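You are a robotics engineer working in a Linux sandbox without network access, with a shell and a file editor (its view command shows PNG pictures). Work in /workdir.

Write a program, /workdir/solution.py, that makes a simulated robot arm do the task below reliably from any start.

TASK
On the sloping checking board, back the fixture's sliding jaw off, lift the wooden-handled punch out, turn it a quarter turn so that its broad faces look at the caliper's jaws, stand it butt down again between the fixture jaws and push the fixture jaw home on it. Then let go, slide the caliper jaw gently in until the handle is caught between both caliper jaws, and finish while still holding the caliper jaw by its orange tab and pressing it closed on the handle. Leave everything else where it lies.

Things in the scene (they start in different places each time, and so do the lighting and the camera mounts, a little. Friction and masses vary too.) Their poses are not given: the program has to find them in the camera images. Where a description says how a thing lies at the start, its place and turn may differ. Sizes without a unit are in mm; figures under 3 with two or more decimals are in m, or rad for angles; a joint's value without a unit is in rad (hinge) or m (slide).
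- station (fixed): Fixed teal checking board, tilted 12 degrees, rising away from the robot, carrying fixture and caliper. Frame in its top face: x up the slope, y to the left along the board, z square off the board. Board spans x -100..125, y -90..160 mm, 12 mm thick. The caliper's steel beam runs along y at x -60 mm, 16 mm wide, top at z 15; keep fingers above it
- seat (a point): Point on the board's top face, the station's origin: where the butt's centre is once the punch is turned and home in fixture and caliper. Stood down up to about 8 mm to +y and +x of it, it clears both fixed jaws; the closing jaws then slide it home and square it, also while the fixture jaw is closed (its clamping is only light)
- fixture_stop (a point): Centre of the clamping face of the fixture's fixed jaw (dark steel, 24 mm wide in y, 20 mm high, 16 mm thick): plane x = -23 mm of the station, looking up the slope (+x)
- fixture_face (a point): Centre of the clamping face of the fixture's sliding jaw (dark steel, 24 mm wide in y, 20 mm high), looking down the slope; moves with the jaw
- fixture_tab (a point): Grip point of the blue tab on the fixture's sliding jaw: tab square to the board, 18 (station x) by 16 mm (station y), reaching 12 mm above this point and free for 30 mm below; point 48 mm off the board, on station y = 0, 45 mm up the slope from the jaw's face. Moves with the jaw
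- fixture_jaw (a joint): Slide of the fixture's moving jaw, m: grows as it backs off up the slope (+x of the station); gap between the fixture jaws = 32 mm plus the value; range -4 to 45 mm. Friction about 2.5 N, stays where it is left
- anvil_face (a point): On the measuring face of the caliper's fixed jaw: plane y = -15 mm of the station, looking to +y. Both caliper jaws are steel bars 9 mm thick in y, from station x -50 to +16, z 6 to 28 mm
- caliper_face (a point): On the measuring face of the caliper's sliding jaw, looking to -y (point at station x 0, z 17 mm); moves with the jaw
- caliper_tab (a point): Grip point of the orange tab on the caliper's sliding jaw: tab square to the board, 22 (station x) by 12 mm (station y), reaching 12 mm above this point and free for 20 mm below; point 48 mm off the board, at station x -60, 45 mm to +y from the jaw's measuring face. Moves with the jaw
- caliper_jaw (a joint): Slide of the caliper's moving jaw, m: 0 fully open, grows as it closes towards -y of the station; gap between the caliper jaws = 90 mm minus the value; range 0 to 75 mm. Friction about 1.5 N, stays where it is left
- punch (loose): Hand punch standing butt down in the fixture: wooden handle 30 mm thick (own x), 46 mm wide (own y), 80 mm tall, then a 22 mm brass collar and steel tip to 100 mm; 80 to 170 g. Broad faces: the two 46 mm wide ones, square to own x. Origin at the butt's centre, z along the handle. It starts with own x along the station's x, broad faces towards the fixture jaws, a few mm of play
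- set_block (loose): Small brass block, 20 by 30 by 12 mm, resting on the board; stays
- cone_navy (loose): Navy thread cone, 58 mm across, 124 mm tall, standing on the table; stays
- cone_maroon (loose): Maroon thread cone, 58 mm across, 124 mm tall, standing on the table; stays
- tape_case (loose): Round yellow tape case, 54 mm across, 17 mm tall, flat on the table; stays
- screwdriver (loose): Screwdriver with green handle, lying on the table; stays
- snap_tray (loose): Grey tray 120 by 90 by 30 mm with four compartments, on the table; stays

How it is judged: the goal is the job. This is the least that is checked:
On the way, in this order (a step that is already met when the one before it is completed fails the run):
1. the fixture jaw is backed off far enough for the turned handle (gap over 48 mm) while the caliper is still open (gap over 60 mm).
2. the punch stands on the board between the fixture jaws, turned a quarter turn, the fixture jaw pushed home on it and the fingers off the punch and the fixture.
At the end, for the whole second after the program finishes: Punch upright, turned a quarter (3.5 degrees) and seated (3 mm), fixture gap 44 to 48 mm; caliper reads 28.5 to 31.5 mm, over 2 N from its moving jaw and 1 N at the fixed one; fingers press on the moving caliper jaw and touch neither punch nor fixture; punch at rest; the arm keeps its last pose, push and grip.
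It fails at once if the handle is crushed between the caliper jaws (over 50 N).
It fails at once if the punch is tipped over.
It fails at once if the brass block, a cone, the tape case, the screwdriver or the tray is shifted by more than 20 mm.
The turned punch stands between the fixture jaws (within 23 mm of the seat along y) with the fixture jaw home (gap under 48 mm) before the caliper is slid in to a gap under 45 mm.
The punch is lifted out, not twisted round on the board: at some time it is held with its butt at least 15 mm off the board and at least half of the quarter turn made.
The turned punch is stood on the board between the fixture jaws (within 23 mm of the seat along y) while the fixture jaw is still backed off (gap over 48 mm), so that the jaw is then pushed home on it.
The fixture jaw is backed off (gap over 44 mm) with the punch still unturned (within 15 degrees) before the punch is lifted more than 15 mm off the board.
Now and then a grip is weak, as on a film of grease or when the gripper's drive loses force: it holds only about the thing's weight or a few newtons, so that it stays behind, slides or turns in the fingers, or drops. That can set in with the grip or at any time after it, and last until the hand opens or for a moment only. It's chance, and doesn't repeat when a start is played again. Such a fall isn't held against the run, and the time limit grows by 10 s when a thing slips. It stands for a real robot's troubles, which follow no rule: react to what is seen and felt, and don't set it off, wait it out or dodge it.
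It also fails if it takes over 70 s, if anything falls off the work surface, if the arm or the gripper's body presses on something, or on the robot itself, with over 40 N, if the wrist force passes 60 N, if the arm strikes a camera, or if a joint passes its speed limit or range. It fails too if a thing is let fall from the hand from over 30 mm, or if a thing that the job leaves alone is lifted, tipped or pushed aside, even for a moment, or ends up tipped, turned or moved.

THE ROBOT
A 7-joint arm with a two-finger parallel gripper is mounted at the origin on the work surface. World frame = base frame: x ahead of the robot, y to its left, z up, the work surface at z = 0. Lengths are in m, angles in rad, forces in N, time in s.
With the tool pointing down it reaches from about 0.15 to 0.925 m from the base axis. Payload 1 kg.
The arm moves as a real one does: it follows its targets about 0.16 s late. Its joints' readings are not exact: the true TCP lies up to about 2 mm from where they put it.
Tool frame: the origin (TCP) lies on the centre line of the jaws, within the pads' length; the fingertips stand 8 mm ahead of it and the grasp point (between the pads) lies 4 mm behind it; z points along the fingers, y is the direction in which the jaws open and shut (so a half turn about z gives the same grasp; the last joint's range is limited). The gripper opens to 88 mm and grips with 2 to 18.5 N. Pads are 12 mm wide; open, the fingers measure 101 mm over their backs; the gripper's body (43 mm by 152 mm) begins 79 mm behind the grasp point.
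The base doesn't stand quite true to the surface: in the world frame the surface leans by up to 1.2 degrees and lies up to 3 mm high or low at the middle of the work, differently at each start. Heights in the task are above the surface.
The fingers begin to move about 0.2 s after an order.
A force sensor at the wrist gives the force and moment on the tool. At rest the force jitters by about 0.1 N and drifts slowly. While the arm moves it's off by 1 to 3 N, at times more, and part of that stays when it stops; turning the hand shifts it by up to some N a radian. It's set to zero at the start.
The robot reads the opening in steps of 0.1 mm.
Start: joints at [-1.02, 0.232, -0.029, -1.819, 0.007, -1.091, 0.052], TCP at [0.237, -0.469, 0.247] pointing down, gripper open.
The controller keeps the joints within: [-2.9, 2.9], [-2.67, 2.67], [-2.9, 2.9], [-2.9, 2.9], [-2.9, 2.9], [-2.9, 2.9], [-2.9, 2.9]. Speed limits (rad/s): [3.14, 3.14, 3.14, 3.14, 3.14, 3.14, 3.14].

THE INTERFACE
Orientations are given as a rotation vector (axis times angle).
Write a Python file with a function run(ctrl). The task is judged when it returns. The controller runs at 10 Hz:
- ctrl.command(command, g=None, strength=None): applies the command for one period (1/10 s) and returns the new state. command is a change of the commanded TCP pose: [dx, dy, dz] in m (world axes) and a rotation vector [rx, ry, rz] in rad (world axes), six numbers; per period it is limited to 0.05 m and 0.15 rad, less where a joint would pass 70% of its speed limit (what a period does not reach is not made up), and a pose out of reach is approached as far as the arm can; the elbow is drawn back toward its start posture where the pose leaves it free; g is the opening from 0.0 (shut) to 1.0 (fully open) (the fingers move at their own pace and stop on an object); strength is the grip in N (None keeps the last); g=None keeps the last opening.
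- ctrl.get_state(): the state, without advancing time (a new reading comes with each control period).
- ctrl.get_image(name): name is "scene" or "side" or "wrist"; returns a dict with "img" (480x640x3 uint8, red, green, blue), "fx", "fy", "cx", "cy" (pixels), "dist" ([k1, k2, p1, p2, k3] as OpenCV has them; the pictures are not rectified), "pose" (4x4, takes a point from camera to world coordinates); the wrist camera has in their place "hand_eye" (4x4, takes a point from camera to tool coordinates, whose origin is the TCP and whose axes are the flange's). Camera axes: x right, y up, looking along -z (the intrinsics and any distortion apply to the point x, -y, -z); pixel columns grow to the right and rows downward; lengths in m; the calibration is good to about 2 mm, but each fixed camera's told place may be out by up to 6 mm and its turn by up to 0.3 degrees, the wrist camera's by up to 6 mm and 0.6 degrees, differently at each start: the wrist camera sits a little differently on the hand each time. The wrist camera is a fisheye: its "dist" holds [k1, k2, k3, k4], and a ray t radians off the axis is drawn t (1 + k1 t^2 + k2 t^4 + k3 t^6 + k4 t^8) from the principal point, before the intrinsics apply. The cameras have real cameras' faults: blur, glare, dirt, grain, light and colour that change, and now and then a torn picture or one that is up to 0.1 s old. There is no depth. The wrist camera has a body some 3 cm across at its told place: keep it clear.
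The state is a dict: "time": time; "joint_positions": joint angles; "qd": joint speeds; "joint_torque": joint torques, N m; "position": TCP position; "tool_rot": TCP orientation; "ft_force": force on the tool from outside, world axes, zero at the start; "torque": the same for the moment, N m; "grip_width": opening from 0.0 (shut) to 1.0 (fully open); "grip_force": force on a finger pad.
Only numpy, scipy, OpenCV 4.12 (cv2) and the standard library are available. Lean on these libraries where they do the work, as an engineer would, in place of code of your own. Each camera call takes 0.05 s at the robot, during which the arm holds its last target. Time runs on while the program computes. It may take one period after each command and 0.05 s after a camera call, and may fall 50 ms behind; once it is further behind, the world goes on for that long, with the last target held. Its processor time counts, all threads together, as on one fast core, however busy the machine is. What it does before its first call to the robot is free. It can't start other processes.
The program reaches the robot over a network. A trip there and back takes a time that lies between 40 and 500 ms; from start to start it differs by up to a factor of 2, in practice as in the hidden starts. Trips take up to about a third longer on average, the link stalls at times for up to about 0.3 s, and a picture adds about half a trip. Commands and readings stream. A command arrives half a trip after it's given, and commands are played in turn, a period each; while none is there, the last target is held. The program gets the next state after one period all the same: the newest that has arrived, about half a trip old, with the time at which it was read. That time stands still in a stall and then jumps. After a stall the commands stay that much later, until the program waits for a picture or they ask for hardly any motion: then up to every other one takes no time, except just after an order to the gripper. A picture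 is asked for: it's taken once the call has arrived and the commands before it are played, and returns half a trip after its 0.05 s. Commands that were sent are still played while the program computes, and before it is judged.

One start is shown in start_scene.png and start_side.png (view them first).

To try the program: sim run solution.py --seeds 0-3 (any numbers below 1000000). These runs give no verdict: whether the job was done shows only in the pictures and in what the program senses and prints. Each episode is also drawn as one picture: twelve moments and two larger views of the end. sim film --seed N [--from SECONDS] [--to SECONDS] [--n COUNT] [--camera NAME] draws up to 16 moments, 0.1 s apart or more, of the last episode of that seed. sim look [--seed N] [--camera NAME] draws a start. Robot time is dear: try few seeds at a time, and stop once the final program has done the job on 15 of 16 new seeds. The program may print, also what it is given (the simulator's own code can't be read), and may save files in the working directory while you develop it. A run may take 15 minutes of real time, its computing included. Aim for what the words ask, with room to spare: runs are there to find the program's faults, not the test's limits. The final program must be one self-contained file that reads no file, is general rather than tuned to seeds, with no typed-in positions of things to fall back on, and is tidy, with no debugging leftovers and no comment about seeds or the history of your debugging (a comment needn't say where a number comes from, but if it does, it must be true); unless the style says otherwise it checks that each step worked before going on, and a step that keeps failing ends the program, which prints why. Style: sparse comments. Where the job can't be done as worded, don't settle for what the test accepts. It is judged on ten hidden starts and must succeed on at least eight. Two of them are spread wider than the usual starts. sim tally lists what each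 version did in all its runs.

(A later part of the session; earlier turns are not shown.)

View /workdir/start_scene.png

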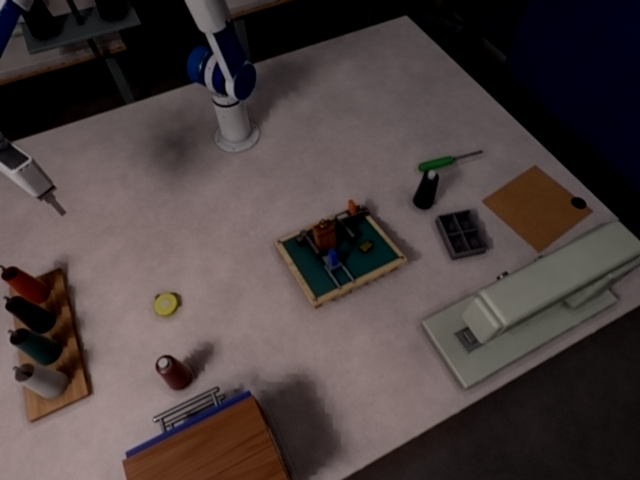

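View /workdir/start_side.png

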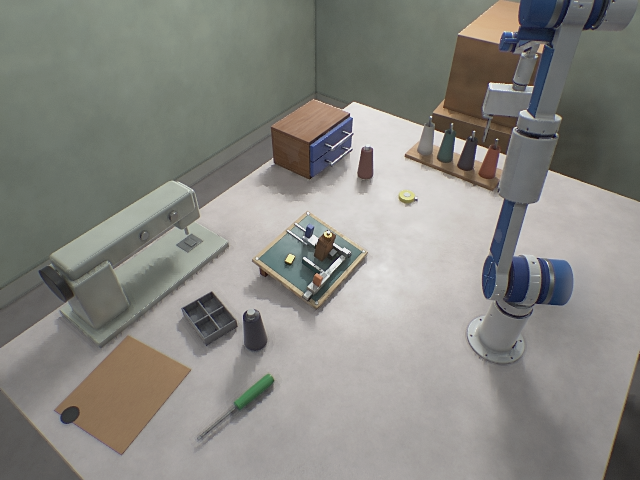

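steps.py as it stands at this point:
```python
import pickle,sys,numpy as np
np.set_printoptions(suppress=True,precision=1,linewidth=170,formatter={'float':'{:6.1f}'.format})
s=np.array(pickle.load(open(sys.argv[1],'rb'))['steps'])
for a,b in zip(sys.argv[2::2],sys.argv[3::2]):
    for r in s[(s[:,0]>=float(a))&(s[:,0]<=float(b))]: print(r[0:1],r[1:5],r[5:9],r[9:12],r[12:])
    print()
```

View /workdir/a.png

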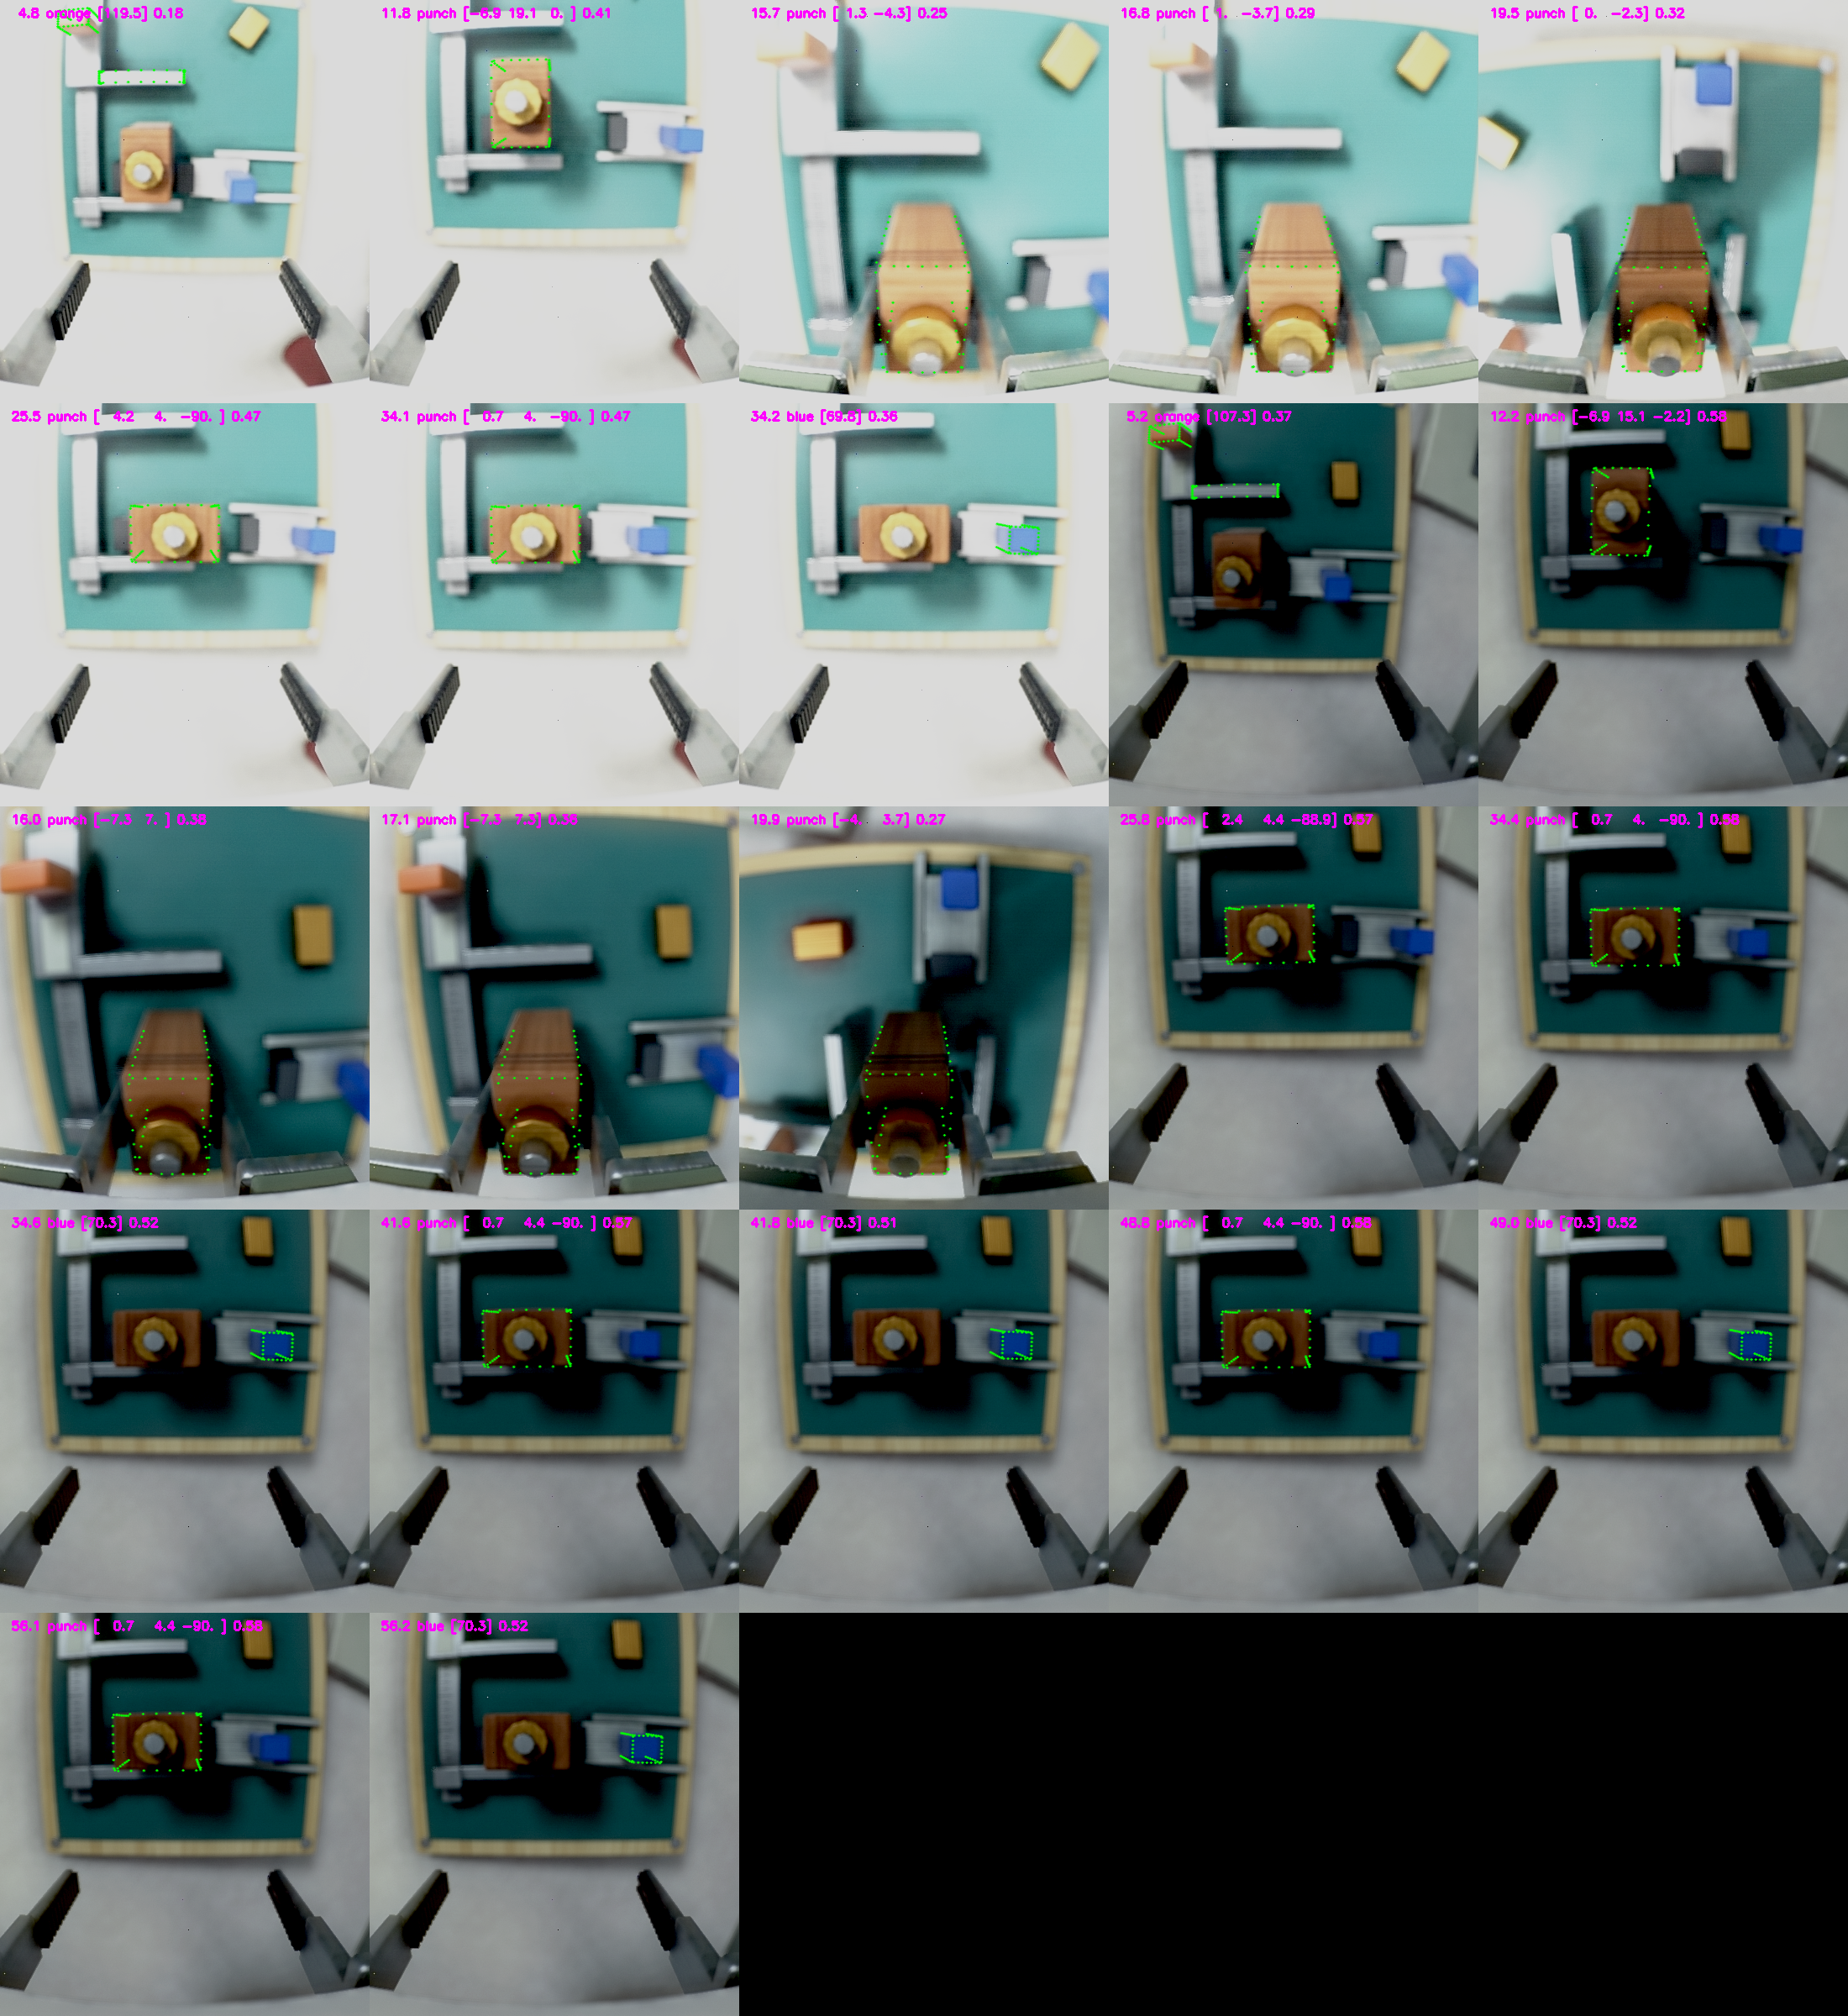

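```bash
cd /workdir; python3 steps.py data/run_219583798.pkl 30.8 32.5 37.2 39.5 21 23; sim film --seed 0 --from 41 --to 44 --n 4 --camera wrist
```

```text
[  30.9] [  68.2   -0.0   50.0   90.0] [  71.0    0.4   49.4   90.2] [   2.2    2.2    2.4] [  17.9   18.0]
[  31.0] [  67.5   -0.0   50.0   90.0] [  70.2    0.4   49.4   90.2] [   2.2    1.5    2.2] [  17.9   18.0]
[  31.1] [  66.8   -0.0   50.0   90.0] [  69.5    0.4   49.4   90.2] [   2.3    2.2    2.3] [  17.9   18.0]
[  31.2] [  66.1   -0.0   50.0   90.0] [  69.2    0.4   49.4   90.2] [   3.4    1.8    1.0] [  17.9   18.0]
[  31.3] [  65.4   -0.0   50.0   90.0] [  69.2    0.4   49.5   90.2] [   4.9    1.5    0.1] [  17.9   18.0]
[  31.4] [  65.1   -0.0   50.0   90.0] [  69.2    0.4   49.5   90.2] [   6.2    1.4   -1.2] [  17.9   18.1]
[  31.5] [  64.8   -0.0   50.0   90.0] [  69.2    0.4   49.5   90.2] [   7.2    1.0   -2.4] [  18.0   18.1]
[  31.6] [  64.8   -0.0   50.0   90.0] [  69.1    0.4   49.5   90.2] [   8.6    0.9   -3.4] [  18.0   18.1]
[  31.7] [  64.8   -0.0   50.0   90.0] [  69.1    0.4   49.5   90.2] [   9.0    0.6   -3.9] [  18.0   18.1]
[  31.8] [  64.8   -0.0   50.0   90.0] [  69.1    0.4   49.5   90.2] [   9.5    0.4   -4.2] [  18.0   18.2]
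[  31.9] [  64.8   -0.0   50.0   90.0] [  69.1    0.4   49.6   90.2] [   9.7    0.5   -4.8] [  18.0   18.2]
[  32.0] [  64.8   -0.0   50.0   90.0] [  69.1    0.4   49.6   90.2] [  10.1    0.4   -5.5] [  18.0   18.2]
[  32.1] [  64.8   -0.0   50.0   90.0] [  68.9    0.4   49.5   90.3] [   6.9    0.6   -5.4] [  18.7    3.9]
[  32.2] [  64.8   -0.0   50.0   90.0] [  63.4    0.1   48.4   90.2] [  -0.9    1.8   -0.1] [  30.9    0.0]
[  32.3] [  64.8   -0.0   50.0   90.0] [  61.6   -0.2   47.8   90.1] [  -0.2    1.4    0.4] [  37.2    0.0]
[  32.4] [  64.8   -0.0   50.0   90.0] [  61.6    0.2   47.8   90.1] [  -0.4    1.7   -0.0] [  37.9    0.0]
[  32.5] [  64.8   -0.0   50.0   90.0] [  62.4    0.3   48.1   90.2] [  -0.8    1.9    0.1] [  38.0    0.0]

[  37.3] [  70.3    0.0   50.0   90.0] [  69.9   -0.2   50.1   90.0] [  -0.5    1.7    0.4] [  40.0    0.0]
[  37.4] [  70.3    0.0   50.0   90.0] [  69.9   -0.2   50.0   90.0] [  -0.3    1.6    0.1] [  40.0    0.0]
[  37.5] [  70.3    0.0   50.0   90.0] [  69.9   -0.1   50.0   90.0] [  -0.3    1.4    0.1] [  37.9    0.0]
[  37.6] [  70.3    0.0   50.0   90.0] [  69.9   -0.0   50.0   90.0] [  -0.4    1.6    0.4] [  22.7    0.0]
[  37.7] [  70.3    0.0   50.0   90.0] [  69.6   -0.0   49.9   90.0] [  -0.9    1.4    2.0] [  17.9   18.0]
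[  37.8] [  70.3    0.0   50.0   90.0] [  69.6   -0.0   49.9   90.0] [  -0.6    1.4    2.3] [  17.9   18.0]
[  37.9] [  70.3    0.0   50.0   90.0] [  69.6   -0.0   49.9   90.0] [  -0.7    1.1    2.1] [  17.9   18.0]
[  38.0] [  70.3    0.0   50.0   90.0] [  69.6   -0.0   49.9   90.0] [  -0.8    1.0    1.9] [  17.9   18.0]
[  38.1] [  70.3    0.0   50.0   90.0] [  69.6   -0.0   49.9   90.0] [  -0.9    1.6    2.1] [  17.9   18.0]
[  38.2] [  69.6   -0.0   50.0   90.0] [  69.6   -0.0   49.9   90.0] [  -0.9    1.6    1.7] [  17.9   18.0]
[  38.3] [  68.9   -0.0   50.0   90.0] [  69.6   -0.0   49.9   90.0] [  -1.3    1.6    2.3] [  17.9   18.0]
[  38.4] [  68.2   -0.0   50.0   90.0] [  69.6   -0.0   49.9   90.0] [  -1.1    2.1    4.7] [  17.9   18.0]
[  38.5] [  67.5   -0.0   50.0   90.0] [  69.6   -0.0   49.9   90.0] [  -0.4    2.1    4.8] [  17.9   18.0]
[  38.6] [  66.8   -0.0   50.0   90.0] [  69.6   -0.0   49.9   90.0] [   1.4    1.7    2.4] [  17.9   18.1]
[  38.7] [  66.1   -0.0   50.0   90.0] [  69.2   -0.0   50.0   90.0] [   3.4    1.5    1.0] [  17.9   18.1]
[  38.8] [  65.4   -0.0   50.0   90.0] [  69.2   -0.0   50.0   90.1] [   6.0    0.5   -1.5] [  17.9   18.1]
[  38.9] [  65.1   -0.0   50.0   90.0] [  69.2   -0.0   50.0   90.1] [   7.1   -0.3   -2.4] [  18.0   18.2]
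[  39.0] [  65.1   -0.0   50.0   90.0] [  69.2   -0.0   50.1   90.1] [   8.1    0.2   -3.6] [  18.0   18.2]
[  39.1] [  65.1   -0.0   50.0   90.0] [  69.2   -0.0   50.1   90.1] [   8.3    0.1   -4.2] [  18.0   18.2]
[  39.2] [  65.1   -0.0   50.0   90.0] [  69.2   -0.0   50.1   90.1] [   8.7    0.1   -3.7] [  18.0   18.2]
[  39.3] [  65.1   -0.0   50.0   90.0] [  69.2   -0.0   50.1   90.1] [   8.5    0.2   -3.9] [  18.0   18.2]
[  39.4] [  65.1   -0.0   50.0   90.0] [  68.6   -0.0   49.9   90.1] [   3.8    1.1   -1.3] [  19.3    2.1]
[  39.5] [  65.1   -0.0   50.0   90.0] [  63.3    0.1   48.7   90.0] [  -0.5    2.4   -0.4] [  33.0    0.0]

[  21.0] [   4.0    4.0   54.0    0.0] [   3.7    4.0   59.1    0.0] [   0.5    1.4   -1.0] [  29.8   17.9]
[  21.1] [   4.0    4.0   53.0    0.0] [   3.5    4.0   56.3    0.0] [   0.3    1.1   -1.4] [  29.8   17.9]
[  21.2] [   4.0    4.0   53.0    0.0] [   3.4    4.0   54.3    0.0] [   0.2    0.9   -1.3] [  29.8   17.9]
[  21.3] [   4.0    4.0   53.0    0.0] [   3.4    4.0   53.4    0.0] [   0.2    0.9   -1.2] [  29.8   17.9]
[  21.4] [   4.0    4.0   53.0    0.0] [   3.3    3.9   52.7    0.0] [   0.5    1.1   -1.0] [  29.8   17.9]
[  21.5] [   4.0    4.0   53.0    0.0] [   3.1    3.9   52.2    0.0] [   0.0    1.0   -1.4] [  29.8   17.9]
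[  21.6] [   4.0    4.0   52.3    0.0] [   2.9    3.9   51.9    0.0] [   0.2    1.0   -0.9] [  29.8   17.9]
[  21.7] [   4.0    4.0   51.6    0.0] [   3.2    3.9   52.1    0.0] [   0.3    0.9   -1.0] [  29.8   17.9]
[  21.8] [   4.0    4.0   50.9    0.0] [   3.3    3.9   52.0    0.0] [   0.7    1.1   -0.9] [  29.8   17.9]
[  21.9] [   4.0    4.0   50.2    0.0] [   3.4    3.9   51.5    0.0] [   0.1    1.1   -0.9] [  29.8   17.9]
[  22.0] [   4.0    4.0   49.5    0.0] [   3.4    3.9   51.0    0.0] [   0.3    1.1   -1.4] [  29.8   17.9]
[  22.1] [   4.0    4.0   48.8    0.0] [   3.6    3.9   50.5    0.0] [   0.4    1.2   -1.4] [  29.8   17.9]
[  22.2] [   4.0    4.0   48.1    0.0] [   3.7    3.9   50.2    0.0] [  -0.4    1.5    2.2] [  29.8   17.9]
[  22.3] [   4.0    4.0   47.8    0.0] [   3.7    3.8   50.1   -0.0] [  -2.5    2.4    8.9] [  29.8   17.9]
[  22.4] [   4.0    4.0   47.8    0.0] [   3.7    3.8   50.1   -0.0] [  -3.5    3.2   11.2] [  29.8   17.9]
[  22.5] [   4.0    4.0   47.8    0.0] [   3.7    3.8   50.1   -0.0] [  -3.9    3.1   12.3] [  29.8   17.9]
[  22.6] [   4.0    4.0   47.8    0.0] [   3.7    3.8   50.1   -0.0] [  -3.7    3.3   12.5] [  29.8   17.9]
[  22.7] [   4.0    4.0   47.8    0.0] [   3.7    3.8   50.1   -0.0] [  -4.0    3.3   12.5] [  29.8   17.9]
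[  22.8] [   4.0    4.0   47.8    0.0] [   4.5    3.6   49.7    0.0] [   1.7    0.8   -0.3] [  31.2    0.0]
[  22.9] [   4.0    4.0   47.8    0.0] [   4.7    3.8   49.2    0.0] [   0.7    1.0    0.1] [  45.8    0.0]

picture: /workdir/pics/part_0_0.png
```

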